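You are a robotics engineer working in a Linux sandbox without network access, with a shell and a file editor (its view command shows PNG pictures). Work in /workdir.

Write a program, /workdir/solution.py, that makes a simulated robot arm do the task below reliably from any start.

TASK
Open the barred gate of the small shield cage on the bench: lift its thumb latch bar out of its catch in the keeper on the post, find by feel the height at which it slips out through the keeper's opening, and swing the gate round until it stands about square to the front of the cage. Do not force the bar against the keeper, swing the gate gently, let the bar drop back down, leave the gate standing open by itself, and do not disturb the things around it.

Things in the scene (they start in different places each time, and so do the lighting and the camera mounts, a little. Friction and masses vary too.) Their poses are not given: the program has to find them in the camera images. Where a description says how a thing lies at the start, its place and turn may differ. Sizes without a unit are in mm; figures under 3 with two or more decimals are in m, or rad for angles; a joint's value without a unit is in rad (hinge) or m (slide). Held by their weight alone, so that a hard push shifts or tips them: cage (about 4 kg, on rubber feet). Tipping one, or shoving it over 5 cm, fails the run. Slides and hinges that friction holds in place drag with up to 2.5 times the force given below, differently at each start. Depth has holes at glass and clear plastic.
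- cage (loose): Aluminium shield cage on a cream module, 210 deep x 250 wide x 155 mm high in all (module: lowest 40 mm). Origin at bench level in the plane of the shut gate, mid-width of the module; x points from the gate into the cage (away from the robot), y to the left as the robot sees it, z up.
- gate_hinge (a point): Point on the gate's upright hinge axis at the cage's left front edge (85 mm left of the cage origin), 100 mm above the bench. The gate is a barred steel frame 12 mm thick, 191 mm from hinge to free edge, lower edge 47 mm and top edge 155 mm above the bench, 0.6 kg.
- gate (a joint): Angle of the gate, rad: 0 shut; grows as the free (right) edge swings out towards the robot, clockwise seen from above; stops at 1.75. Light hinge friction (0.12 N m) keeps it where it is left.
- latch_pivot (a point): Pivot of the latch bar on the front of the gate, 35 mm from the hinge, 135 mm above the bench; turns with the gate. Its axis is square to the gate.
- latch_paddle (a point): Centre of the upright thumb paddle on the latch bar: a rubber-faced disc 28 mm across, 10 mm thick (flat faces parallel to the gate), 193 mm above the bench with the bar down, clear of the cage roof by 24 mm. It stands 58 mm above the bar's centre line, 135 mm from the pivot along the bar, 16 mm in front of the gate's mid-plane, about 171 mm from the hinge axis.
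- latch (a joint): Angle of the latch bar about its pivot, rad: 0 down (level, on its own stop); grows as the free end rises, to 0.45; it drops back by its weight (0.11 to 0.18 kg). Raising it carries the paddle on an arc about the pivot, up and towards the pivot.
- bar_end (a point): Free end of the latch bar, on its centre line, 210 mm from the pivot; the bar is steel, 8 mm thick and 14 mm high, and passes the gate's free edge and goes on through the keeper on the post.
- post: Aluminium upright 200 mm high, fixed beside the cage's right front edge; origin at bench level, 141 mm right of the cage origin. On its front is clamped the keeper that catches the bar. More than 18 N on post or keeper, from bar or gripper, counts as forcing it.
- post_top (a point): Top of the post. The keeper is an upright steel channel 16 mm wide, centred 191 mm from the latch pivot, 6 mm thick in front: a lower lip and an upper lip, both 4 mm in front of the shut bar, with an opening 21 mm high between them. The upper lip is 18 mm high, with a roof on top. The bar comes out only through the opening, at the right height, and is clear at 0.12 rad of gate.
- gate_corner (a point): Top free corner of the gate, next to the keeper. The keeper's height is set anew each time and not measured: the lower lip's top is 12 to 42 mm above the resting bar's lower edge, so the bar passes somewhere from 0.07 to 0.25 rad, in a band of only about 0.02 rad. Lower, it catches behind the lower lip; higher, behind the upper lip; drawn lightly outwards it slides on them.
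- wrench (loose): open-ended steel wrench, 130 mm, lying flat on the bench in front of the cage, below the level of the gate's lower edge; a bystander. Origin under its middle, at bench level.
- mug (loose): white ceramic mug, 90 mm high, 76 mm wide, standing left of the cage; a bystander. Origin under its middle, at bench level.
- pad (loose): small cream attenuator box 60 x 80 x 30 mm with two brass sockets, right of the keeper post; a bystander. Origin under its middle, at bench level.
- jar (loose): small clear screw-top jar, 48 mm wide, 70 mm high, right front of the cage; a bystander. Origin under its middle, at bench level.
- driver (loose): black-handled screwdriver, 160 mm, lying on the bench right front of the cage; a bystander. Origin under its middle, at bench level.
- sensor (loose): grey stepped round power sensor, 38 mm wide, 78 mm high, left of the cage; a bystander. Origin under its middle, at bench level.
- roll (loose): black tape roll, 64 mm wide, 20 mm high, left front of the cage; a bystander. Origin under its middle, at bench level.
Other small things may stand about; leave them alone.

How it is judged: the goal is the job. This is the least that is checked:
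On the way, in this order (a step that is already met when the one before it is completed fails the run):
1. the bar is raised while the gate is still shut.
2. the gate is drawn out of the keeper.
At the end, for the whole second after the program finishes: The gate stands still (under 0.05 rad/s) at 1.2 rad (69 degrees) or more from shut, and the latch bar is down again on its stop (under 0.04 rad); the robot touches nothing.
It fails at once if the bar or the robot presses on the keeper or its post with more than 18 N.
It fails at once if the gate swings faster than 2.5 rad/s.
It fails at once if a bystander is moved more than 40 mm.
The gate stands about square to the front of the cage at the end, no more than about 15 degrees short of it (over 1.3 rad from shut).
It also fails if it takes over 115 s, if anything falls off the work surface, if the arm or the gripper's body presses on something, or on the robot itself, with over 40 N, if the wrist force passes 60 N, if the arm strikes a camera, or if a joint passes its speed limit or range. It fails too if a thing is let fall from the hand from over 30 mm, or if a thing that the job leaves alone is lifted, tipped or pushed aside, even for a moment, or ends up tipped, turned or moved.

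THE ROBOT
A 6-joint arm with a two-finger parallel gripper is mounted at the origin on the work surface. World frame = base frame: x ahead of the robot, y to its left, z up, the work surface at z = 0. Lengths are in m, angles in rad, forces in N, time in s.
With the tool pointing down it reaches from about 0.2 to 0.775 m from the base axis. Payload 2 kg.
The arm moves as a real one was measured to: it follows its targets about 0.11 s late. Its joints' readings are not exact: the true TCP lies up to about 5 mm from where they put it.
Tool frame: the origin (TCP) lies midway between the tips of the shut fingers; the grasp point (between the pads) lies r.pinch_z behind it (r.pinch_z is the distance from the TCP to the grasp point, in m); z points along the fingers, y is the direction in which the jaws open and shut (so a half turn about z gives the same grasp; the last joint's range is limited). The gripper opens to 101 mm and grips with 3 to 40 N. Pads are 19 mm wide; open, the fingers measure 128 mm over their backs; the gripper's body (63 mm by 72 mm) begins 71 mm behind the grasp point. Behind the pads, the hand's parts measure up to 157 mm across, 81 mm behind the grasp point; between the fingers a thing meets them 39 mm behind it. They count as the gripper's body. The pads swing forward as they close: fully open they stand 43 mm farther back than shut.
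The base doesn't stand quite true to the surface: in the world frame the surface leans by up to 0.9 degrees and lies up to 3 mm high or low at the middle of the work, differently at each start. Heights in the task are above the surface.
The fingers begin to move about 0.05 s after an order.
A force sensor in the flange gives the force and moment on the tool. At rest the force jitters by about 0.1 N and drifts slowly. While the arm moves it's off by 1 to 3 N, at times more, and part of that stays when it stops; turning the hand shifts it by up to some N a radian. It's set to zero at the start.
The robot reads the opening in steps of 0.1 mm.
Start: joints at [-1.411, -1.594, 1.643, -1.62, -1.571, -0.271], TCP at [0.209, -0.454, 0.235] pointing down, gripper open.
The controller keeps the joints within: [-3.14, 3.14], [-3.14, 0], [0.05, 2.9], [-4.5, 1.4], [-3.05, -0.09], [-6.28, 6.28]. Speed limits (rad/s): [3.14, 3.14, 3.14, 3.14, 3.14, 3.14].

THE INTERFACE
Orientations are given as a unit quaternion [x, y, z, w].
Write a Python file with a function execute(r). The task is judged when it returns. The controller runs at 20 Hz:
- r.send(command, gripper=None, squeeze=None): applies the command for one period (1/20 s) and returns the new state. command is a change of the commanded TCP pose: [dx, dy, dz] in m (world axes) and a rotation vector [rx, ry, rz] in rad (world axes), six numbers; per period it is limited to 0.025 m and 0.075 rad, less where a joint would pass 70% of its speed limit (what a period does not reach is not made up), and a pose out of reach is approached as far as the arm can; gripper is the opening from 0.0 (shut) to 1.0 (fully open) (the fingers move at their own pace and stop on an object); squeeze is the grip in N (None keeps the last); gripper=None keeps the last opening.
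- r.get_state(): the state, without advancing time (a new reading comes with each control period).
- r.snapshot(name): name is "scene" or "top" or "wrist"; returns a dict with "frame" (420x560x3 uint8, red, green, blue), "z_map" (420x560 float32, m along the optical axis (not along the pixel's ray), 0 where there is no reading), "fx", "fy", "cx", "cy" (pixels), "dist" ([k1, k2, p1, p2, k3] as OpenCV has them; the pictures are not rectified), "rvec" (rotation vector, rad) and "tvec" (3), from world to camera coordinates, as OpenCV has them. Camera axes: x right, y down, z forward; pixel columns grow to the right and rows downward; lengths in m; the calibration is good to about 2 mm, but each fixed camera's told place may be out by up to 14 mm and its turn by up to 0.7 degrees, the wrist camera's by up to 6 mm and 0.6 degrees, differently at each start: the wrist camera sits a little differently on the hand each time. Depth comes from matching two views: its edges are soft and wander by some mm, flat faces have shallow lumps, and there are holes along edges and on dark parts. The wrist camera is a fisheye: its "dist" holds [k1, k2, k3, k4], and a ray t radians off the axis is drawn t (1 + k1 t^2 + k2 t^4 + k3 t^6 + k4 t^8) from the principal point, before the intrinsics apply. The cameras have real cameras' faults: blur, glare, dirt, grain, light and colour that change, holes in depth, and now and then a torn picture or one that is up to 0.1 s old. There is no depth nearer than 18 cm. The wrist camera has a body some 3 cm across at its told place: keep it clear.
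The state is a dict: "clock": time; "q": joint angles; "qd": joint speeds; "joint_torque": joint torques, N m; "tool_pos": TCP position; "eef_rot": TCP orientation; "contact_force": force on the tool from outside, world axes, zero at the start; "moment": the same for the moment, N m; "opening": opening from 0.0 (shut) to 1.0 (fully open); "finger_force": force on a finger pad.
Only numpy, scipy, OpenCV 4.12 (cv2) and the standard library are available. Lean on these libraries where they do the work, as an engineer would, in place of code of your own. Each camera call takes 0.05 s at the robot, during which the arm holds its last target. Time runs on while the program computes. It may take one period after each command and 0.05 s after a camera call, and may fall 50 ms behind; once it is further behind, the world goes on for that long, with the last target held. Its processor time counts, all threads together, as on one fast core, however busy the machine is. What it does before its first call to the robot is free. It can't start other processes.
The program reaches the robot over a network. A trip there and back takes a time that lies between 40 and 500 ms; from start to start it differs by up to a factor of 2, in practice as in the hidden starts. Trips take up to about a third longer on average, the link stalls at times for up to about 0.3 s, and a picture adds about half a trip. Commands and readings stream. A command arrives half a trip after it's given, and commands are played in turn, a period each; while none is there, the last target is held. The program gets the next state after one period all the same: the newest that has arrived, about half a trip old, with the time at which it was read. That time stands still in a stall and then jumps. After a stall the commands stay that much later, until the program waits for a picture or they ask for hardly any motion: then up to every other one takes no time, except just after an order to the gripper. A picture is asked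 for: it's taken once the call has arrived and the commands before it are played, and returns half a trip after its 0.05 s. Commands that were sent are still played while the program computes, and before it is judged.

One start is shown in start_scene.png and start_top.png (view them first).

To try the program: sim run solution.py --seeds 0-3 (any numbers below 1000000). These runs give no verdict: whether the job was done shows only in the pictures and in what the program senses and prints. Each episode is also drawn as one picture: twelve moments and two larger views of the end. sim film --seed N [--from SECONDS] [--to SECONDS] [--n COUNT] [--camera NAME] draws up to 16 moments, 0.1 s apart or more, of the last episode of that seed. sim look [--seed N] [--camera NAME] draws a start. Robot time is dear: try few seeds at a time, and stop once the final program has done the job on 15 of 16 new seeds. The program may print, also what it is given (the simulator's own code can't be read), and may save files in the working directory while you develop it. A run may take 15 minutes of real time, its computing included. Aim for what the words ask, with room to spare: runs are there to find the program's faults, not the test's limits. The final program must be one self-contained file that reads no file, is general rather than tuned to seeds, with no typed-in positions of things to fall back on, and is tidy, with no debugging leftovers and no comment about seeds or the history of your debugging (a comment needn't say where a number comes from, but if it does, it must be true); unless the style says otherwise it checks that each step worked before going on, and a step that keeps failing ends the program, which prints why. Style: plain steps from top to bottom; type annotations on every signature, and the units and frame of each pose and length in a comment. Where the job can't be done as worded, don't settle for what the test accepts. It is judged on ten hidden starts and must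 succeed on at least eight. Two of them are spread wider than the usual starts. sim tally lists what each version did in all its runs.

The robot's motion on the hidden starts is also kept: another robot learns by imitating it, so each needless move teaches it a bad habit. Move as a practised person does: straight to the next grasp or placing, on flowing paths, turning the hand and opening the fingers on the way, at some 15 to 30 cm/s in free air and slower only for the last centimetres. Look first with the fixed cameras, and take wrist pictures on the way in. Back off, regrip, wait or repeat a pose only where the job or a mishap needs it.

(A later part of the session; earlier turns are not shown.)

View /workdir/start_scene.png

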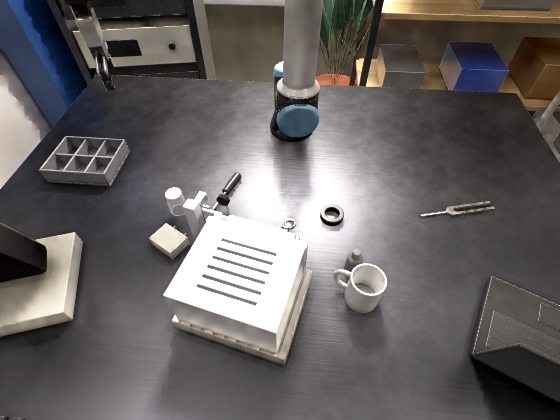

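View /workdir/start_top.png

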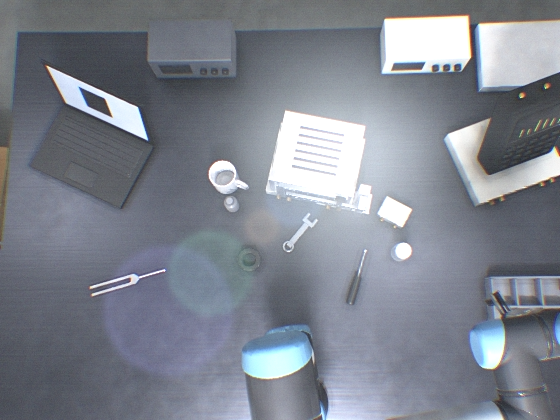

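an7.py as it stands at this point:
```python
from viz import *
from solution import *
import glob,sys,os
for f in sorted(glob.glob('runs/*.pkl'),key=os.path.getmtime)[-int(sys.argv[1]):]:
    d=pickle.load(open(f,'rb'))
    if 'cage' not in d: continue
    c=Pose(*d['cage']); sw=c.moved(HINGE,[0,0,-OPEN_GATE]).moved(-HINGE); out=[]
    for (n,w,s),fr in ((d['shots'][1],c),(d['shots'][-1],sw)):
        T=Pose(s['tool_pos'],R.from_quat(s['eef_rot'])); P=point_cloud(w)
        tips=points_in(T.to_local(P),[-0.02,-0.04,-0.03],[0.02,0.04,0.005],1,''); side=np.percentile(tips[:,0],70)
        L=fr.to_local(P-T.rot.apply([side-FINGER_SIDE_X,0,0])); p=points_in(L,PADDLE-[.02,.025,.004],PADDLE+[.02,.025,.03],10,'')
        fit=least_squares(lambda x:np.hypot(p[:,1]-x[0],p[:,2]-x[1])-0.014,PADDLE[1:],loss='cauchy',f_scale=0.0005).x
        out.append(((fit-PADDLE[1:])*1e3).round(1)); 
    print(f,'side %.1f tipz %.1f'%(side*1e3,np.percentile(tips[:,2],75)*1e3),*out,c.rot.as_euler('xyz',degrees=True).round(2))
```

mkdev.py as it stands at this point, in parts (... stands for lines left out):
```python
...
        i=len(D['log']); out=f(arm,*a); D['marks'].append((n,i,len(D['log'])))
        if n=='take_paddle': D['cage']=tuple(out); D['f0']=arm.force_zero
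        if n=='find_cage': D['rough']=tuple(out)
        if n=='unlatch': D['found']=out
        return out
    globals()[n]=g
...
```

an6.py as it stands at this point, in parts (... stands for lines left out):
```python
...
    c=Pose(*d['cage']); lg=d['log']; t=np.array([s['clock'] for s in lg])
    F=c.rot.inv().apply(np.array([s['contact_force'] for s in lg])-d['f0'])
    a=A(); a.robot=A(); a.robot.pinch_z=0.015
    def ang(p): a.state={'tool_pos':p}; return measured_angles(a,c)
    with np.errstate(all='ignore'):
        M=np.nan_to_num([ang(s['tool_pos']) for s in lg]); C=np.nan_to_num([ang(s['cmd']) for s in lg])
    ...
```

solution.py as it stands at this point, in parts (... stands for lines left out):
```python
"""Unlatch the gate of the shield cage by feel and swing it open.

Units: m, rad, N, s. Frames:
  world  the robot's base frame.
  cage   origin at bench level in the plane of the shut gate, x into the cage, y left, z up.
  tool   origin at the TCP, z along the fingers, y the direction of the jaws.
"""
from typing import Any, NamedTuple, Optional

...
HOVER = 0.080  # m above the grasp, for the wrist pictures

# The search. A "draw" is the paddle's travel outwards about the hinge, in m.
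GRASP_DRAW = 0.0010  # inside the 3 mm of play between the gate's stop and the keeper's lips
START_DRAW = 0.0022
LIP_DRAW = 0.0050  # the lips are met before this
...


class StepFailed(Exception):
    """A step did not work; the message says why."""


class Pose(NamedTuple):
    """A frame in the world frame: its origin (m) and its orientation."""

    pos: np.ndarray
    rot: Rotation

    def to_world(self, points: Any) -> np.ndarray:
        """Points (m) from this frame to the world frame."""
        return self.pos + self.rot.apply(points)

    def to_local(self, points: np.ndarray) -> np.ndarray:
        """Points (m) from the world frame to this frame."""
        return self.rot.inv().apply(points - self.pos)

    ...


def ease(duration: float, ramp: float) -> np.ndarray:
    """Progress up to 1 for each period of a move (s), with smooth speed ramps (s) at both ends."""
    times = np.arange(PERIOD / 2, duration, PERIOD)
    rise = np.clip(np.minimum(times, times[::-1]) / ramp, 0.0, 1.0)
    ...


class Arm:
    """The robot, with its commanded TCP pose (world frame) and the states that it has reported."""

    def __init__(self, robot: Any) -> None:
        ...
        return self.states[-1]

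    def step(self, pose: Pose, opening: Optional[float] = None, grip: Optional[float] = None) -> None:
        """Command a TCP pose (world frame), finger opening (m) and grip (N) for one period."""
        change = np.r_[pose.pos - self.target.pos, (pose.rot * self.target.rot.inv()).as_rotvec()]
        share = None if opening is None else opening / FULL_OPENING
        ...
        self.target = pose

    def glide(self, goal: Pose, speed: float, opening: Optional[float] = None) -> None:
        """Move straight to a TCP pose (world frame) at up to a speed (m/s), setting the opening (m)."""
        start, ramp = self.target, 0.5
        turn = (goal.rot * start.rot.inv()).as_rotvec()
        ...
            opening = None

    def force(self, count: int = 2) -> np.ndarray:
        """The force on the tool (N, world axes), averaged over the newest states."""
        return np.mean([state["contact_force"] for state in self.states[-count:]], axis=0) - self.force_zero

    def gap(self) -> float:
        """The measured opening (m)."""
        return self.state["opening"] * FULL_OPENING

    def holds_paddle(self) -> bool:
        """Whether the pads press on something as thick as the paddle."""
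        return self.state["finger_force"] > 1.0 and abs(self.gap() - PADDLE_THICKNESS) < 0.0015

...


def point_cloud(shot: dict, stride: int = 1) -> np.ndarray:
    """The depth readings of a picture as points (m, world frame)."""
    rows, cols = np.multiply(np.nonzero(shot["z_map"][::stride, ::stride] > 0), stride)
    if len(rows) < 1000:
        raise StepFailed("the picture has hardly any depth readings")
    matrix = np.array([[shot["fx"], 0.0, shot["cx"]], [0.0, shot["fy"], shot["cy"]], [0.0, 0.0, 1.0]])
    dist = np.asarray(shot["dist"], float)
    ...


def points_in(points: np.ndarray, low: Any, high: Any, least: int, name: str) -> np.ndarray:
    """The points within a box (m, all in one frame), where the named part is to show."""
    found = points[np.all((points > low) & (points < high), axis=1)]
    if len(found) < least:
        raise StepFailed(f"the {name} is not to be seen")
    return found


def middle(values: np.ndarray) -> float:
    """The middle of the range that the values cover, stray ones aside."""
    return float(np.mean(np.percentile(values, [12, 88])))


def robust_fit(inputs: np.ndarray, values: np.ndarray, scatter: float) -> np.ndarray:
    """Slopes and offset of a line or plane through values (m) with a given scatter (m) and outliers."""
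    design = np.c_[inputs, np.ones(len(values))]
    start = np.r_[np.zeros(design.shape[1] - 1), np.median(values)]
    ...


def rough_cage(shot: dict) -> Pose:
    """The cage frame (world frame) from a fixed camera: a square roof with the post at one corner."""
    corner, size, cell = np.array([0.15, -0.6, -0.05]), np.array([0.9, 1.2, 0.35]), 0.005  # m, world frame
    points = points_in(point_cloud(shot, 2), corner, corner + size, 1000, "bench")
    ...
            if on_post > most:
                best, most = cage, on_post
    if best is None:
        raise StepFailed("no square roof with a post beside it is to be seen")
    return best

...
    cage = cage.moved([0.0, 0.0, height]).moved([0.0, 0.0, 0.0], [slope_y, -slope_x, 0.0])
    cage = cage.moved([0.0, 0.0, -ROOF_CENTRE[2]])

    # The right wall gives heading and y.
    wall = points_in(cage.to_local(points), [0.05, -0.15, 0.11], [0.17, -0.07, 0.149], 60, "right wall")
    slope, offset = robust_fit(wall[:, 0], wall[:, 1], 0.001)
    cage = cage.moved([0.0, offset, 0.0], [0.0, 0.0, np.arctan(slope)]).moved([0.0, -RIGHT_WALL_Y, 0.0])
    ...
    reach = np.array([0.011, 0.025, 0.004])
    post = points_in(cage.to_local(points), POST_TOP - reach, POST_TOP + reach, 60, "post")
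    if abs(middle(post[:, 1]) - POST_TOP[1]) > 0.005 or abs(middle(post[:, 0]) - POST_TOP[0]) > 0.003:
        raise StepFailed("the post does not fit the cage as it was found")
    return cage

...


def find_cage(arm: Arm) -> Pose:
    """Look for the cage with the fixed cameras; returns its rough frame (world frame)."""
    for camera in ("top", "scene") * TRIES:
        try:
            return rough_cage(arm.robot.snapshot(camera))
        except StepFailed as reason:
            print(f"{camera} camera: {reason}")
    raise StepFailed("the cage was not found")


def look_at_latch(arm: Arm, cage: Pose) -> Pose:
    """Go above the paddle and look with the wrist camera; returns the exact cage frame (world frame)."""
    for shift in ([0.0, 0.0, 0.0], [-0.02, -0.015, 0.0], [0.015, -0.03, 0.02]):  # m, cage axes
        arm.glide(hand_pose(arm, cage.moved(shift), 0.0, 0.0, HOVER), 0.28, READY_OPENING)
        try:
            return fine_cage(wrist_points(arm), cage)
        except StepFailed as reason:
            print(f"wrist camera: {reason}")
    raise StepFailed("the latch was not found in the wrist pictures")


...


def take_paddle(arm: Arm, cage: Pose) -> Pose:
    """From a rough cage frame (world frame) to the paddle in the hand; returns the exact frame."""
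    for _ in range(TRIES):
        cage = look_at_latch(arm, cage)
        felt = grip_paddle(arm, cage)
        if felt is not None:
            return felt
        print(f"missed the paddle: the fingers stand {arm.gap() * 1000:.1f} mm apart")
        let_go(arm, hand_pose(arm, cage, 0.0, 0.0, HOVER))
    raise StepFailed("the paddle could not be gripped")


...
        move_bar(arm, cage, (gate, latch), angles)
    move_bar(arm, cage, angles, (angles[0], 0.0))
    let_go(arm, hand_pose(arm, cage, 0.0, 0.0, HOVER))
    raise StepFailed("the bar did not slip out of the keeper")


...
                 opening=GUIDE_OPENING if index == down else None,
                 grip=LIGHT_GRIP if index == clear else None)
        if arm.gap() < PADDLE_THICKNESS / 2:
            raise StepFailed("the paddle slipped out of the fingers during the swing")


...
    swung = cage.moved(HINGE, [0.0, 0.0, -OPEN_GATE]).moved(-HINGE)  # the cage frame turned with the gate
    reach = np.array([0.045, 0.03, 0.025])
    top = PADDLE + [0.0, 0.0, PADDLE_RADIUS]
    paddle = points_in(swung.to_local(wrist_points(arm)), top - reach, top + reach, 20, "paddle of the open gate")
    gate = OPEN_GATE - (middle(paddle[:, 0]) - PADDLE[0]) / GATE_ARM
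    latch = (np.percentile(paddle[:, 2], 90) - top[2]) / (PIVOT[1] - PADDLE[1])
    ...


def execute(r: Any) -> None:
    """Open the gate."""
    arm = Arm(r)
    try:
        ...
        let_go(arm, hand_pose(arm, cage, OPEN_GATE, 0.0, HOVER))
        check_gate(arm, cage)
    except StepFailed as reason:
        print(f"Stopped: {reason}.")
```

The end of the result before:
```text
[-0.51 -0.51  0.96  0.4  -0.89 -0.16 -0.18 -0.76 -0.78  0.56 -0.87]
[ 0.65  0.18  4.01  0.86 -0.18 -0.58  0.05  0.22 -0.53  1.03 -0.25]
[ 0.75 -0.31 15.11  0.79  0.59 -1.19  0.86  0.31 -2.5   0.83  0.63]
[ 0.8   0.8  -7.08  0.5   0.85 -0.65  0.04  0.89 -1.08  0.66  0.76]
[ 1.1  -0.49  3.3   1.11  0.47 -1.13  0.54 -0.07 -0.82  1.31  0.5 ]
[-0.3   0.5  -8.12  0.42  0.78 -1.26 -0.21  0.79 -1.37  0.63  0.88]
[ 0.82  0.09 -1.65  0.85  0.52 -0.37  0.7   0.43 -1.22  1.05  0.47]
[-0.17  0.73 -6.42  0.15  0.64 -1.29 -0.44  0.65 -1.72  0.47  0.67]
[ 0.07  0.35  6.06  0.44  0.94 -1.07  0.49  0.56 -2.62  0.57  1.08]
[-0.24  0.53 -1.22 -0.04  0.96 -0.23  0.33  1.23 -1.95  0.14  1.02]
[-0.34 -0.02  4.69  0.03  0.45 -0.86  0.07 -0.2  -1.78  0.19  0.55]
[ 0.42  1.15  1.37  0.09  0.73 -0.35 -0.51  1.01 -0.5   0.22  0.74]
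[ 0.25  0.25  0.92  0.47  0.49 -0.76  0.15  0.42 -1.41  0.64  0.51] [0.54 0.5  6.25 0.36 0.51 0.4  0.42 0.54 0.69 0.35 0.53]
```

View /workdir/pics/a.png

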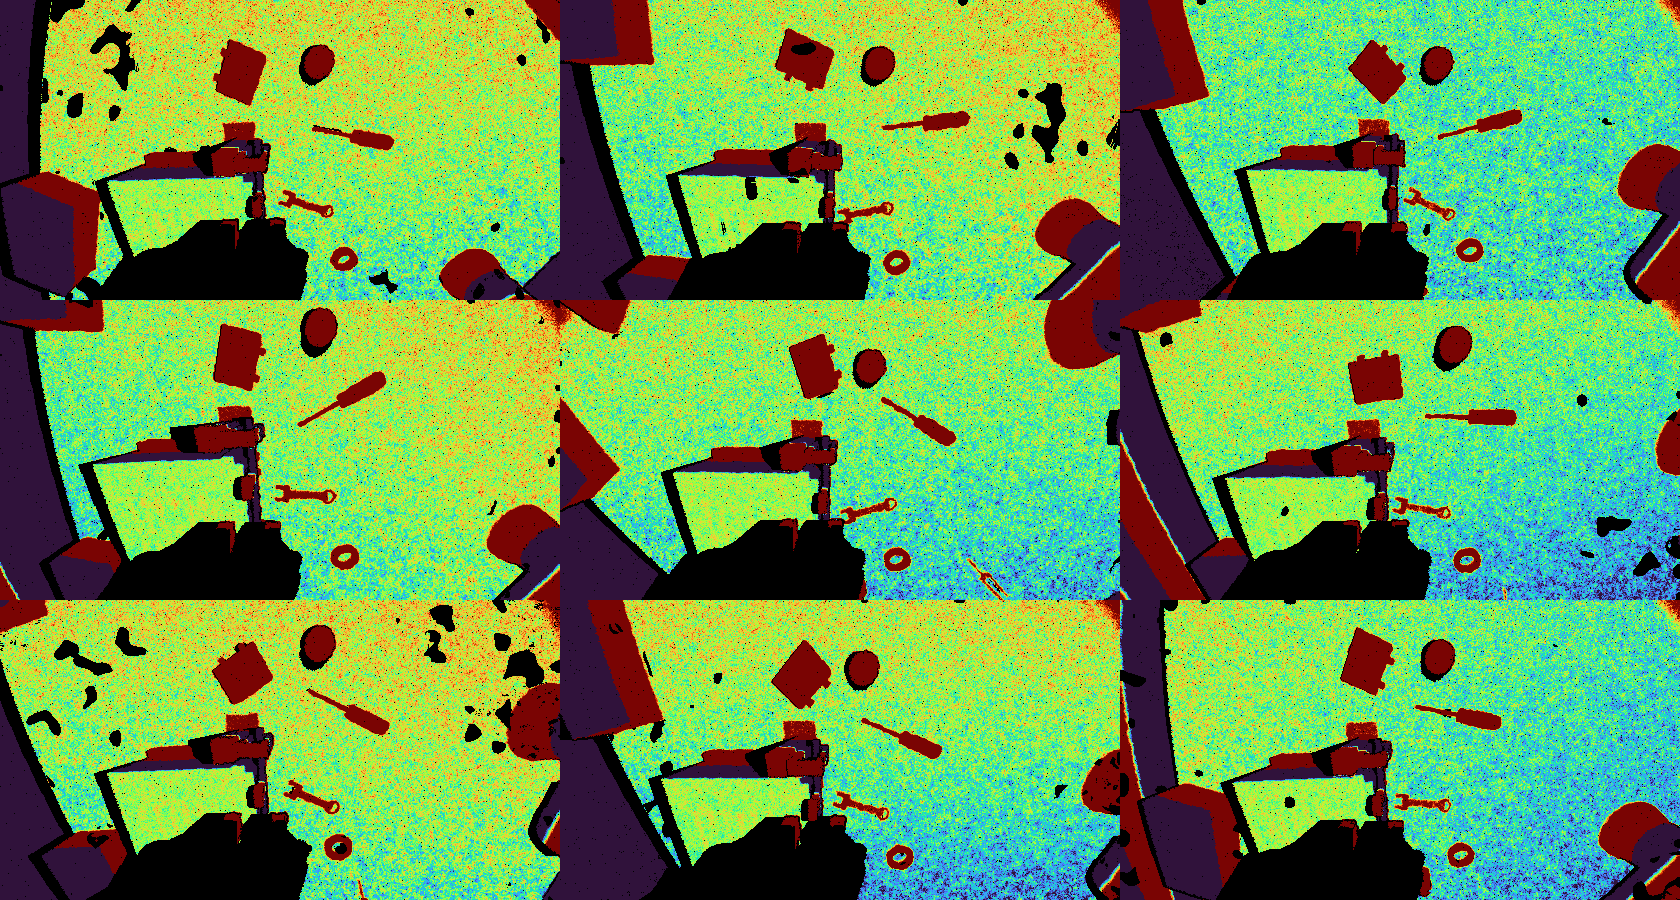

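```bash
cd /workdir; cat > solution.py <<'E'
"""Unlatch the gate of the shield cage by feel and swing it open.

Units: m, rad, N, s. Frames:
  world  the robot's base frame.
  cage   origin at bench level in the plane of the shut gate, x into the cage, y left, z up.
  tool   origin at the TCP, z along the fingers, y the direction of the jaws.
"""
from typing import Any, NamedTuple, Optional

import cv2
import numpy as np
from numpy.typing import ArrayLike
from scipy.optimize import least_squares
from scipy.spatial.transform import Rotation

# The cage with the gate shut and the bar down (m, cage frame).
HINGE = np.array([0.0, 0.085, 0.0])
PIVOT = np.array([-0.016, 0.050, 0.135])
PADDLE = np.array([-0.016, -0.085, 0.193])
POST_TOP = np.array([0.020, -0.141, 0.200])
ROOF_CENTRE = np.array([0.100, 0.0, 0.155])
ROOF_SIDE = 0.21
RIGHT_WALL_Y = -0.112
GATE_TOP_Z = 0.155
PADDLE_RADIUS = 0.014
PADDLE_THICKNESS = 0.010
GATE_ARM = 0.171  # m, from the hinge axis to the paddle

# The hand.
PERIOD = 0.05  # s
FULL_OPENING = 0.101  # m
READY_OPENING = 0.030  # m, leaves the fingertips within the wrist camera's depth range
GUIDE_OPENING = 0.0125  # m, just wider than the paddle
FINGER_SIDE_X = 0.0095  # m, tool frame: the side of the fingertips that faces the wrist camera
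LIGHT_GRIP = 4.0  # N
FIRM_GRIP = 15.0  # N
HOVER = 0.080  # m above the grasp, for the wrist pictures
# The tool in the cage frame: fingers down, jaws across the paddle, wrist camera on the post's side.
GRASP_TURN = Rotation.from_matrix([[0, -1, 0], [-1, 0, 0], [0, 0, -1]])

# The search. A "draw" is the paddle's travel outwards about the hinge, from the shut gate.
GRASP_DRAW = 0.0010  # m, inside the 3 mm of play between the gate's stop and the keeper's lips
START_DRAW = 0.0020  # m, still short of the lips
LIP_DRAW = 0.0052  # m, the lips are met before this
THROUGH_DRAW = 0.0012  # m, this far beyond the lips the bar is in the opening
START_LATCH = 0.060  # rad, just below the lowest opening
END_LATCH = 0.275  # rad, above the highest opening
LATCH_LEAD = 0.026  # rad, the most that the target may be ahead of the measured bar
LATCH_MARGIN = 0.009  # rad, from where the bar slips off the lip to well inside the opening
SLIDING_PULLS = (8.3, 9.5, 9.5)  # N at the paddle, outwards, for each try
CAUGHT_PULL = 6.1  # N, above this the bar is behind a lip
FREE_PULL = 5.1  # N, below this it has slipped off the lip
LIFT_LIMIT = 9.0  # N at the paddle, above this the bar is up against the upper lip
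SEARCH_FORCE_LIMIT = 16.0  # N at the paddle, some 12 N at the keeper
ARM_GIVE = 0.00010  # m/N, the arm's deflection, which shows in the TCP reading
GRIP_GIVE = 0.00007  # m/N, that of the pads and the latch, which does not

# The swing.
CLEAR_GATE = 0.17  # rad, the bar is well clear of the keeper
BAR_DOWN_GATE = 0.75  # rad, the bar is back on its stop
OPEN_GATE = np.pi / 2  # rad
SWING_FORCE_LIMIT = 30.0  # N, allows for the shift of the reading as the hand turns

TRIES = 3


class StepFailed(Exception):
    """A step did not work; the message says why."""


class Pose(NamedTuple):
    """A frame in the world frame: its origin (m) and its orientation."""

    pos: np.ndarray
    rot: Rotation

    def to_world(self, points: ArrayLike) -> np.ndarray:
        """Points (m) from this frame to the world frame."""
        return self.pos + self.rot.apply(points)

    def to_local(self, points: np.ndarray) -> np.ndarray:
        """Points (m) from the world frame to this frame."""
        return self.rot.inv().apply(points - self.pos)

    def moved(self, shift: ArrayLike, turn: ArrayLike = (0.0, 0.0, 0.0)) -> "Pose":
        """This frame shifted (m), then turned (rotation vector, rad), along its own axes."""
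        return Pose(self.to_world(shift), self.rot * Rotation.from_rotvec(turn))


class Angles(NamedTuple):
    """The gate's and the latch bar's angles (rad)."""

    gate: float
    latch: float


AT_REST = Angles(GRASP_DRAW / GATE_ARM, 0.0)
ALL_OPEN = Angles(OPEN_GATE, 0.0)


# ---------------------------------------------------------------- moving


def ease(duration: float, ramp: float) -> np.ndarray:
    """Progress up to 1 for each period of a move (s), with smooth speed ramps (s) at both ends."""
    times = np.arange(PERIOD / 2, duration, PERIOD)
    rise = np.clip(np.minimum(times, times[::-1]) / ramp, 0.0, 1.0)
    speed = np.sin(rise * np.pi / 2) ** 2
    return np.cumsum(speed) / speed.sum()


class Arm:
    """The robot, with its commanded TCP pose (world frame) and the states that it has reported."""

    def __init__(self, robot: Any) -> None:
        self.robot = robot
        self.states = [robot.get_state()]
        self.target = self.measured()
        self.force_zero = np.zeros(3)  # N, world axes

    def measured(self) -> Pose:
        """The newest reading of the TCP pose (world frame)."""
        return Pose(np.array(self.states[-1]["tool_pos"]), Rotation.from_quat(self.states[-1]["eef_rot"]))

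    def force(self, count: int = 2) -> np.ndarray:
        """The force on the tool (N, world axes), averaged over the newest states."""
        return np.mean([state["contact_force"] for state in self.states[-count:]], axis=0) - self.force_zero

    def gap(self) -> float:
        """The measured opening (m)."""
        return self.states[-1]["opening"] * FULL_OPENING

    def pad_force(self) -> float:
        """The force on a pad (N)."""
        return self.states[-1]["finger_force"]

    def holds_paddle(self) -> bool:
        """Whether the pads press on something as thick as the paddle."""
        return self.pad_force() > 1.0 and abs(self.gap() - PADDLE_THICKNESS) < 0.0015

    def step(self, pose: Pose, opening: Optional[float] = None, grip: Optional[float] = None) -> None:
        """Command a TCP pose (world frame), finger opening (m) and grip (N) for one period."""
        change = np.r_[pose.pos - self.target.pos, (pose.rot * self.target.rot.inv()).as_rotvec()]
        share = None if opening is None else opening / FULL_OPENING
        self.states.append(self.robot.send(change, gripper=share, squeeze=grip))
        self.target = pose

    def glide(self, goal: Pose, speed: float, opening: Optional[float] = None) -> None:
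        """Move straight to a TCP pose (world frame) at up to a speed (m/s), setting the opening (m)."""
        start, ramp = self.target, 0.5
        turn = (goal.rot * start.rot.inv()).as_rotvec()
        cruise = max(np.linalg.norm(goal.pos - start.pos) / speed, np.linalg.norm(turn) / 0.9, ramp)
        for share in ease(cruise + ramp, ramp):
            pos = start.pos + share * (goal.pos - start.pos)  # m, world frame
            self.step(Pose(pos, Rotation.from_rotvec(share * turn) * start.rot), opening)
            opening = None

    def wrist_picture(self) -> dict:
        """Let the arm catch up and take a wrist picture; a target out of reach gives way to the true pose."""
        for _ in range(4):
            self.step(self.target)
        shot = self.robot.snapshot("wrist")
        self.states.append(self.robot.get_state())
        at_rest = np.abs(self.states[-1]["qd"]).max() < 0.02
        if at_rest and np.linalg.norm(self.measured().pos - self.target.pos) > 0.002:
            self.target = self.measured()
        return shot


def hand_pose(arm: Arm, cage: Pose, angles: Angles, above: float = 0.0) -> Pose:
    """The TCP pose (world frame) that holds the paddle at these angles, or is above it (m)."""
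    swing = Rotation.from_rotvec([0.0, 0.0, -angles.gate])
    lift = Rotation.from_rotvec([-angles.latch, 0.0, 0.0])
    tcp = PIVOT + lift.apply(PADDLE - PIVOT + [0.0, 0.0, above - arm.robot.pinch_z])  # m, cage frame
    return Pose(cage.to_world(HINGE + swing.apply(tcp - HINGE)), cage.rot * swing * lift * GRASP_TURN)


def measured_angles(arm: Arm, cage: Pose) -> Angles:
    """The angles that go with the measured TCP while the hand holds the paddle."""
    rest = PADDLE - PIVOT - [0.0, 0.0, arm.robot.pinch_z]  # m, cage axes, from the pivot to the TCP
    tcp = cage.to_local(arm.measured().pos) - HINGE  # m, cage axes, from the hinge's foot
    gate = np.arctan2(-tcp[0], -tcp[1]) - np.arcsin(-PADDLE[0] / np.hypot(tcp[0], tcp[1]))
    latch = np.arcsin((tcp[2] - PIVOT[2]) / np.linalg.norm(rest)) - np.arctan2(rest[2], -rest[1])
    return Angles(gate, latch)


def move_bar(arm: Arm, cage: Pose, start: Angles, goal: Angles) -> None:
    """Carry the paddle a short way, within the keeper."""
    for share in ease(0.5 + 3.0 * abs(goal.latch - start.latch), 0.3):
        arm.step(hand_pose(arm, cage, Angles(*np.add(start, share * np.subtract(goal, start)))))


def let_go(arm: Arm, cage: Pose, angles: Angles) -> None:
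    """Open the fingers and rise clear of the paddle."""
    arm.glide(hand_pose(arm, cage, angles, HOVER), 0.16, READY_OPENING)


# ---------------------------------------------------------------- seeing


def point_cloud(shot: dict, stride: int = 1) -> np.ndarray:
    """The depth readings of a picture as points (m, world frame)."""
    rows, cols = np.multiply(np.nonzero(shot["z_map"][::stride, ::stride] > 0), stride)
    if len(rows) < 1000:
        raise StepFailed("the picture has hardly any depth readings")
    matrix = np.array([[shot["fx"], 0.0, shot["cx"]], [0.0, shot["fy"], shot["cy"]], [0.0, 0.0, 1.0]])
    dist = np.asarray(shot["dist"], float)
    undistort = cv2.fisheye.undistortPoints if len(dist) == 4 else cv2.undistortPoints
    rays = undistort(np.c_[cols, rows].astype(float)[:, None], matrix, dist)[:, 0]
    points = np.c_[rays, np.ones(len(rays))] * shot["z_map"][rows, cols, None]  # m, camera frame
    return (points - shot["tvec"]) @ Rotation.from_rotvec(shot["rvec"]).as_matrix()


def points_in(points: np.ndarray, low: ArrayLike, high: ArrayLike, least: int, name: str) -> np.ndarray:
    """The points within a box (m, all in one frame), where the named part is to show."""
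    found = points[np.all((points > low) & (points < high), axis=1)]
    if len(found) < least:
        raise StepFailed(f"the {name} is not to be seen")
    return found


def middle(values: np.ndarray) -> float:
    """The middle of the range that the values cover, stray ones aside."""
    return float(np.mean(np.percentile(values, [12, 88])))


def robust_fit(inputs: np.ndarray, values: np.ndarray, scatter: float) -> np.ndarray:
    """Slopes and offset of a line or plane through values (m) with a given scatter (m) and outliers."""
    design = np.c_[inputs, np.ones(len(values))]
    start = np.r_[np.zeros(design.shape[1] - 1), np.median(values)]
    return least_squares(lambda c: design @ c - values, start, lambda c: design, loss="cauchy", f_scale=scatter).x


def rough_cage(shot: dict) -> Pose:
    """The cage frame (world frame) from a fixed camera: a square roof with the post at one corner."""
    corner, size, cell = np.array([0.15, -0.6, -0.05]), np.array([0.9, 1.2, 0.35]), 0.005  # m, world frame
    points = points_in(point_cloud(shot, 2), corner, corner + size, 1000, "work area")
    bench = points_in(points, corner, corner + [size[0], size[1], 0.1], 500, "bench")[::10]
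    plane = robust_fit(bench[:, :2], bench[:, 2], 0.003)
    height = points[:, 2] - points[:, :2] @ plane[:2] - plane[2]  # m above the bench
    level = points[np.abs(height - ROOF_CENTRE[2]) < 0.012, :2]  # m, world x and y, as high as the roof
    tall = points[np.abs(height - POST_TOP[2]) < 0.025, :2]  # m, world x and y, as high as the post

    cells = tuple(((level - corner[:2]) / cell).astype(int).T)
    grid = np.zeros((size[:2] / cell).astype(int) + 1, np.uint8)
    grid[cells] = 1
    grid = cv2.morphologyEx(grid, cv2.MORPH_CLOSE, np.ones((3, 3)))
    grid = cv2.morphologyEx(grid, cv2.MORPH_OPEN, np.ones((7, 7)))
    count, labels = cv2.connectedComponents(grid)

    best, most = None, 4
    for label in range(1, count):
        centre, sides, degrees = cv2.minAreaRect(level[labels[cells] == label].astype(np.float32))
        if np.abs(np.subtract(sides, ROOF_SIDE)).max() > 0.03:
            continue
        roof = np.r_[centre, np.r_[centre, 1.0] @ plane + ROOF_CENTRE[2]]  # m, world frame
        for quarter in range(4):
            cage = Pose(roof, Rotation.from_euler("z", degrees + 90 * quarter, degrees=True)).moved(-ROOF_CENTRE)
            on_post = np.sum(np.linalg.norm(tall - cage.to_world(POST_TOP)[:2], axis=1) < 0.035)
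            if on_post > most:
                best, most = cage, on_post
    if best is None:
        raise StepFailed("no square roof with a post beside it is to be seen")
    return best


def wrist_points(arm: Arm) -> np.ndarray:
    """Points (m, world frame) near the hand, with the wrist camera's mounting error taken out at the fingertips."""
    points = point_cloud(arm.wrist_picture())
    points = points[np.linalg.norm(points - arm.target.pos, axis=1) < 0.3]
    local = arm.target.to_local(points)  # m, tool frame, as are the boxes below
    try:
        tips = points_in(local, [-0.02, -0.04, -0.03], [0.025, 0.04, 0.005], 30, "hand")
        side = np.percentile(tips[:, 0], 70)
        fingers = [points_in(tips, [side - 0.002, y, -0.03], [side + 0.002, y + 0.04, 0.005], 15, "finger")
                   for y in (-0.04, 0.0)]
    except StepFailed as reason:
        print(f"wrist camera: {reason}, so the camera's told place is used")
        return points
    error = [side - FINGER_SIDE_X, np.mean([middle(finger[:, 1]) for finger in fingers]), 0.0]  # m, tool axes
    return points - arm.target.rot.apply(error)


def fine_cage(points: np.ndarray, cage: Pose) -> Pose:
    """Correct a rough cage frame (world frame) with close points (m, world frame). Boxes: m, cage frame."""
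    # The roof gives height and lean.
    roof = points_in(cage.to_local(points), [0.03, -0.09, 0.12], [0.18, 0.08, 0.19], 600, "roof")[::3]
    slope_x, slope_y, height = robust_fit(roof[:, :2], roof[:, 2], 0.001)
    cage = cage.moved([0.0, 0.0, height], [slope_y, -slope_x, 0.0]).moved([0.0, 0.0, -ROOF_CENTRE[2]])

    # The right wall gives heading and y.
    wall = points_in(cage.to_local(points), [0.055, -0.15, 0.11], [0.17, -0.07, 0.149], 60, "right wall")
    slope, offset = robust_fit(wall[:, 0], wall[:, 1], 0.001)
    cage = cage.moved([0.0, offset, 0.0], [0.0, 0.0, np.arctan(slope)]).moved([0.0, -RIGHT_WALL_Y, 0.0])

    # The paddle's upper half gives x.
    upper, reach = PADDLE + [0.0, 0.0, PADDLE_RADIUS / 2], np.array([0.04, 0.018, 0.012])
    paddle = points_in(cage.to_local(points), upper - reach, upper + reach, 40, "paddle")
    cage = cage.moved([middle(paddle[:, 0]) - PADDLE[0], 0.0, 0.0])

    # The post must now stand in its place.
    reach = np.array([0.011, 0.025, 0.004])
    post = points_in(cage.to_local(points), POST_TOP - reach, POST_TOP + reach, 60, "post")
    if abs(middle(post[:, 0]) - POST_TOP[0]) > 0.003 or abs(middle(post[:, 1]) - POST_TOP[1]) > 0.005:
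        raise StepFailed("the post does not fit the cage as it was found")
    return cage


# ---------------------------------------------------------------- the steps


def find_cage(arm: Arm) -> Pose:
    """Look for the cage with the fixed cameras; returns its rough frame (world frame)."""
    for camera in ("top", "scene") * TRIES:
        try:
            return rough_cage(arm.robot.snapshot(camera))
        except StepFailed as reason:
            print(f"{camera} camera: {reason}")
    raise StepFailed("the cage was not found")


def look_at_latch(arm: Arm, cage: Pose) -> Pose:
    """Go above the paddle and look with the wrist camera; returns the exact cage frame (world frame)."""
    for shift in ([0.0, 0.0, 0.0], [-0.02, -0.015, 0.0], [0.015, -0.03, 0.02]):  # m, cage axes, for each try
        arm.glide(hand_pose(arm, cage.moved(shift), AT_REST, HOVER), 0.28, READY_OPENING)
        try:
            return fine_cage(wrist_points(arm), cage)
        except StepFailed as reason:
            print(f"wrist camera: {reason}")
    raise StepFailed("the latch was not found in the wrist pictures")


def grip_paddle(arm: Arm, cage: Pose) -> Optional[Pose]:
    """Go down and grip the paddle; returns the cage frame (world frame) as felt, or None on a miss."""
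    start, goal = arm.target, hand_pose(arm, cage, AT_REST)  # TCP, world frame
    turn = (goal.rot * start.rot.inv()).as_rotvec()
    for down in ease(1.1, 0.55):
        across = 1.0 - max(0.0, 1.0 - down / 0.6) ** 2  # in line before the fingertips reach the paddle
        pos = start.pos + np.array([across, across, down]) * (goal.pos - start.pos)  # m, world frame
        arm.step(Pose(pos, Rotation.from_rotvec(across * turn) * start.rot))

    arm.step(goal, 0.0, LIGHT_GRIP)
    touched = False
    for _ in range(int(6.0 / PERIOD)):
        arm.step(hand_pose(arm, cage, AT_REST))
        if arm.gap() < PADDLE_THICKNESS / 2:
            break
        touched = touched or arm.pad_force() > 0.1
        if not touched:
            arm.force_zero = arm.force_zero + arm.force(4)
            continue
        push = cage.rot.inv().apply(arm.force())[0]  # N, across the paddle
        if arm.holds_paddle() and abs(push) < 4.0:
            arm.step(arm.target, grip=FIRM_GRIP)
            return cage
        if abs(push) > 2.5:  # one pad is there first: give way at 2 mm/s
            cage = cage.moved([np.sign(push) * 0.002 * PERIOD, 0.0, 0.0])
    return None


def take_paddle(arm: Arm, cage: Pose) -> Pose:
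    """From a rough cage frame (world frame) to the paddle in the hand; returns the exact frame."""
    for _ in range(TRIES):
        cage = look_at_latch(arm, cage)
        felt = grip_paddle(arm, cage)
        if felt is not None:
            return felt
        print(f"missed the paddle: the fingers stand {arm.gap() * 1000:.1f} mm apart")
        let_go(arm, cage, AT_REST)
    raise StepFailed("the paddle could not be gripped")


def feel_for_opening(arm: Arm, cage: Pose, sliding_pull: float) -> tuple[Angles, bool]:
    """Draw the bar lightly (N) against the lips and slide it up until it slips into the opening.

    Returns the commanded angles and whether the bar is through. The readings come late, so the
    target slows down as it gets ahead of the measured pose, which bounds overshoot and force.
    """
    draw, lip_draw = START_DRAW, LIP_DRAW  # m: commanded, and where a lip was last felt
    latch, hold_latch = START_LATCH, START_LATCH  # rad: commanded, and where to stay when not sliding
    sliding = False
    for _ in range(int(20.0 / PERIOD)):
        now = measured_angles(arm, cage)
        draw_now = now.gate * GATE_ARM
        force = cage.rot.inv().apply(arm.force())  # N, cage axes
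        lever = Rotation.from_rotvec([-now.latch, 0.0, 0.0]).apply(PADDLE - PIVOT)  # m, cage axes
        pull, lift = force[0], np.cross(lever, force)[0] / np.linalg.norm(lever)  # N, against drawing and raising
        if now.latch > END_LATCH or np.hypot(pull, lift) > SEARCH_FORCE_LIMIT or not arm.holds_paddle():
            break

        if lift > LIFT_LIMIT:
            sliding, hold_latch = False, now.latch - LATCH_MARGIN / 2
        elif pull > CAUGHT_PULL:
            sliding, lip_draw = True, draw_now
        elif draw_now > lip_draw + THROUGH_DRAW:
            return Angles(draw / GATE_ARM, latch), True
        elif sliding and pull < FREE_PULL:
            sliding, hold_latch = False, now.latch + LATCH_MARGIN

        if sliding:
            latch += PERIOD * np.clip(3.0 * (now.latch + LATCH_LEAD - latch), 0.0, 0.05)
        else:
            latch += PERIOD * np.clip(8.0 * (hold_latch - latch), -0.05, 0.05)
        wanted_draw = draw_now + sliding_pull * ARM_GIVE + (sliding_pull - pull) * GRIP_GIVE
        draw += PERIOD * min((2.5 if sliding else 6.0) * (wanted_draw - draw), 0.0025)
        arm.step(hand_pose(arm, cage, Angles(draw / GATE_ARM, latch)))
    return Angles(draw / GATE_ARM, latch), False


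def unlatch(arm: Arm, cage: Pose) -> Angles:
    """Lift the bar and bring it into the keeper's opening; returns the commanded angles."""
    eased = AT_REST
    for sliding_pull in SLIDING_PULLS:
        move_bar(arm, cage, eased, Angles(START_DRAW / GATE_ARM, START_LATCH))
        angles, through = feel_for_opening(arm, cage, sliding_pull)
        if through:
            return angles
        print(f"the search stopped with the bar at {angles.latch:.3f} rad without finding the opening")
        eased = Angles(AT_REST.gate, angles.latch - LATCH_MARGIN)
        move_bar(arm, cage, angles, eased)
    move_bar(arm, cage, eased, AT_REST)
    let_go(arm, cage, AT_REST)
    raise StepFailed("the bar did not slip out of the keeper")


def swing_gate(arm: Arm, cage: Pose, start: Angles) -> None:
    """Swing the gate open in one sweep.

    Once clear of the keeper the bar is lowered. Then the pads part a little and only guide the
    paddle, so that an error in the hinge's place cannot drag at the cage.
    """
    gates = start.gate + ease(2.7, 0.9) * (OPEN_GATE - start.gate)
    clear, down = np.searchsorted(gates, [CLEAR_GATE, BAR_DOWN_GATE])
    for index, gate in enumerate(gates):
        raised = np.cos(np.pi / 2 * np.clip((index - clear) / (down - clear), 0.0, 1.0)) ** 2
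        arm.step(hand_pose(arm, cage, Angles(gate, raised * start.latch)),
                 opening=GUIDE_OPENING if index == down else None,
                 grip=LIGHT_GRIP if index == clear else None)
        if arm.gap() < PADDLE_THICKNESS / 2:
            raise StepFailed("the paddle slipped out of the fingers during the swing")
        if np.linalg.norm(arm.force()) > SWING_FORCE_LIMIT:
            arm.step(arm.target, READY_OPENING)
            raise StepFailed("something blocks the gate")


def check_gate(arm: Arm, cage: Pose) -> Angles:
    """See with the wrist camera that the gate stands open and the bar is down; returns their angles."""
    swung = cage.moved(HINGE, [0.0, 0.0, -OPEN_GATE]).moved(-HINGE)  # the cage frame turned with the gate
    points = swung.to_local(wrist_points(arm))  # m, that frame, as are the boxes below
    top, reach = PADDLE + [0.0, 0.0, PADDLE_RADIUS], np.array([0.045, 0.03, 0.025])
    paddle = points_in(points, top - reach, top + reach, 20, "paddle of the open gate")
    short = middle(paddle[:, 0]) - PADDLE[0]  # m that the paddle is short of its goal
    edge, reach = np.array([short, PADDLE[1], GATE_TOP_Z]), np.array([0.005, 0.03, 0.009])
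    rail = points_in(points, edge - reach, edge + reach, 10, "top of the open gate")
    rise = np.percentile(paddle[:, 2], 90) - np.median(rail[:, 2]) - (top[2] - GATE_TOP_Z)  # m
    seen = Angles(OPEN_GATE - short / GATE_ARM, rise / (PIVOT[1] - PADDLE[1]))
    if seen.gate < 1.35 or seen.latch > 0.03:
        raise StepFailed(f"the gate stands at {seen.gate:.2f} rad and the bar at {seen.latch:.3f} rad")
    return seen


def execute(r: Any) -> None:
    """Open the gate."""
    arm = Arm(r)
    try:
        cage = find_cage(arm)  # world frame
        cage = take_paddle(arm, cage)
        unlatched = unlatch(arm, cage)
        swing_gate(arm, cage, unlatched)
        let_go(arm, cage, ALL_OPEN)
        seen = check_gate(arm, cage)
    except StepFailed as reason:
        print(f"Stopped: {reason}.")
        return
    print(f"Done: the bar slipped out at {unlatched.latch:.3f} rad; "
          f"the gate stands at {seen.gate:.2f} rad, the bar at {seen.latch:.3f} rad.")
E
sed -i "s/D\['found'\]=out/D['found']=tuple(out)/" mkdev.py
sed -i "s/def ang(p): a.state={'tool_pos':p}; return/def ang(p): a.measured=lambda:Pose(p,None); return/" an6.py
# stress 1: 0.35 s of extra delay on readings
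python3 mkdev.py "
_send=Tap.send
def _late(s,c,gripper=None,squeeze=None):
    st=_send(s,c,gripper,squeeze); q=s.__dict__.setdefault('q',[]); q.append(st); return q[max(0,len(q)-8)]
Tap.send=_late
"; sim run dev.py --seeds 4,7 | grep -v drawn
# stress 2: 5 mm error across the paddle, both ways
for e in 0.005 -0.005; do python3 mkdev.py "
_fc=fine_cage
def fine_cage(p,c): return _fc(p,c).moved([$e,0.003,0.003])
"; sim run dev.py --seeds $([ $e = 0.005 ] && echo 12 || echo 13) | grep -v drawn; done; python3 an6.py 4; python3 an7.py 4
```

View /workdir/pics/a.png

```text
seed 4: ran (19.57 s)
  peaks (forces smoothed over 0.04 s; joint_speed as a share of its limit): {'wrist_N': 10.17, 'joint_speed': 0.35}
  printed:
    Done: the bar slipped out at 0.221 rad; the gate stands at 1.56 rad, the bar at 0.002 rad.
    key -0.0207
seed 7: ran (15.12 s)
  peaks (forces smoothed over 0.04 s; joint_speed as a share of its limit): {'wrist_N': 12.92, 'joint_speed': 0.37}
  printed:
    Done: the bar slipped out at 0.077 rad; the gate stands at 1.56 rad, the bar at -0.004 rad.
    key -0.0328
2 run
seed 12: ran (19.71 s)
  peaks (forces smoothed over 0.04 s; joint_speed as a share of its limit): {'wrist_N': 14.07, 'joint_speed': 0.38}
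  printed:
    Done: the bar slipped out at 0.193 rad; the gate stands at 1.56 rad, the bar at -0.004 rad.
    key 0.0403
1 run
seed 13: ran (17.87 s)
  peaks (forces smoothed over 0.04 s; joint_speed as a share of its limit): {'wrist_N': 12.77, 'joint_speed': 0.37}
  printed:
    Done: the bar slipped out at 0.192 rad; the gate stands at 1.56 rad, the bar at 0.001 rad.
    key 0.0208
1 run
-0.0328 xy [0.596 0.064] yaw -32 roughErr [ 4. -7.  6.] lag 0.35 side 9.5 n 73 61 lip 2.8 found 0.077 pullmax 8.7 liftmax 4.0 ymax 3.3 tfeel 3.5 T 13.3
-0.0207 xy [ 0.677 -0.025] yaw -8 roughErr [ -8. -11.  -6.] lag 0.30 side 9.6 n 110 103 lip 2.3 found 0.221 pullmax 10.9 liftmax 4.2 ymax 3.7 tfeel 8.1 T 17.9
0.0403 xy [0.549 0.141] yaw -9 roughErr [-0. -2. -6.] lag 0.40 side 12.6 n 43 43 lip 4.0 found 0.193 pullmax 10.9 liftmax 4.8 ymax 8.3 tfeel 6.0 T 17.9
0.0208 xy [0.579 0.131] yaw 9 roughErr [11.  3. 10.] lag 0.40 side 10.4 n 60 45 lip 1.0 found 0.192 pullmax 10.1 liftmax 3.3 ymax 7.5 tfeel 4.3 T 16.0
runs/-0.0328.pkl side 9.2 tipz -10.7 [ 0.2 -0.6] [ 4.3 -3.7] [  1.31   0.5  -31.75]
runs/-0.0207.pkl side 9.4 tipz -5.8 [ 1.2 -0.3] [ 4.7 -2.5] [ 0.49  0.63 -7.89]
runs/0.0403.pkl side 12.4 tipz -12.0 [-3.1 -3.5] [ 0.2 -5. ] [-0.01 -0.47 -8.6 ]
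runs/0.0208.pkl side 10.4 tipz -11.5 [-2.2 -3.4] [ 2.9 -5.6] [0.37 1.21 8.68]
```

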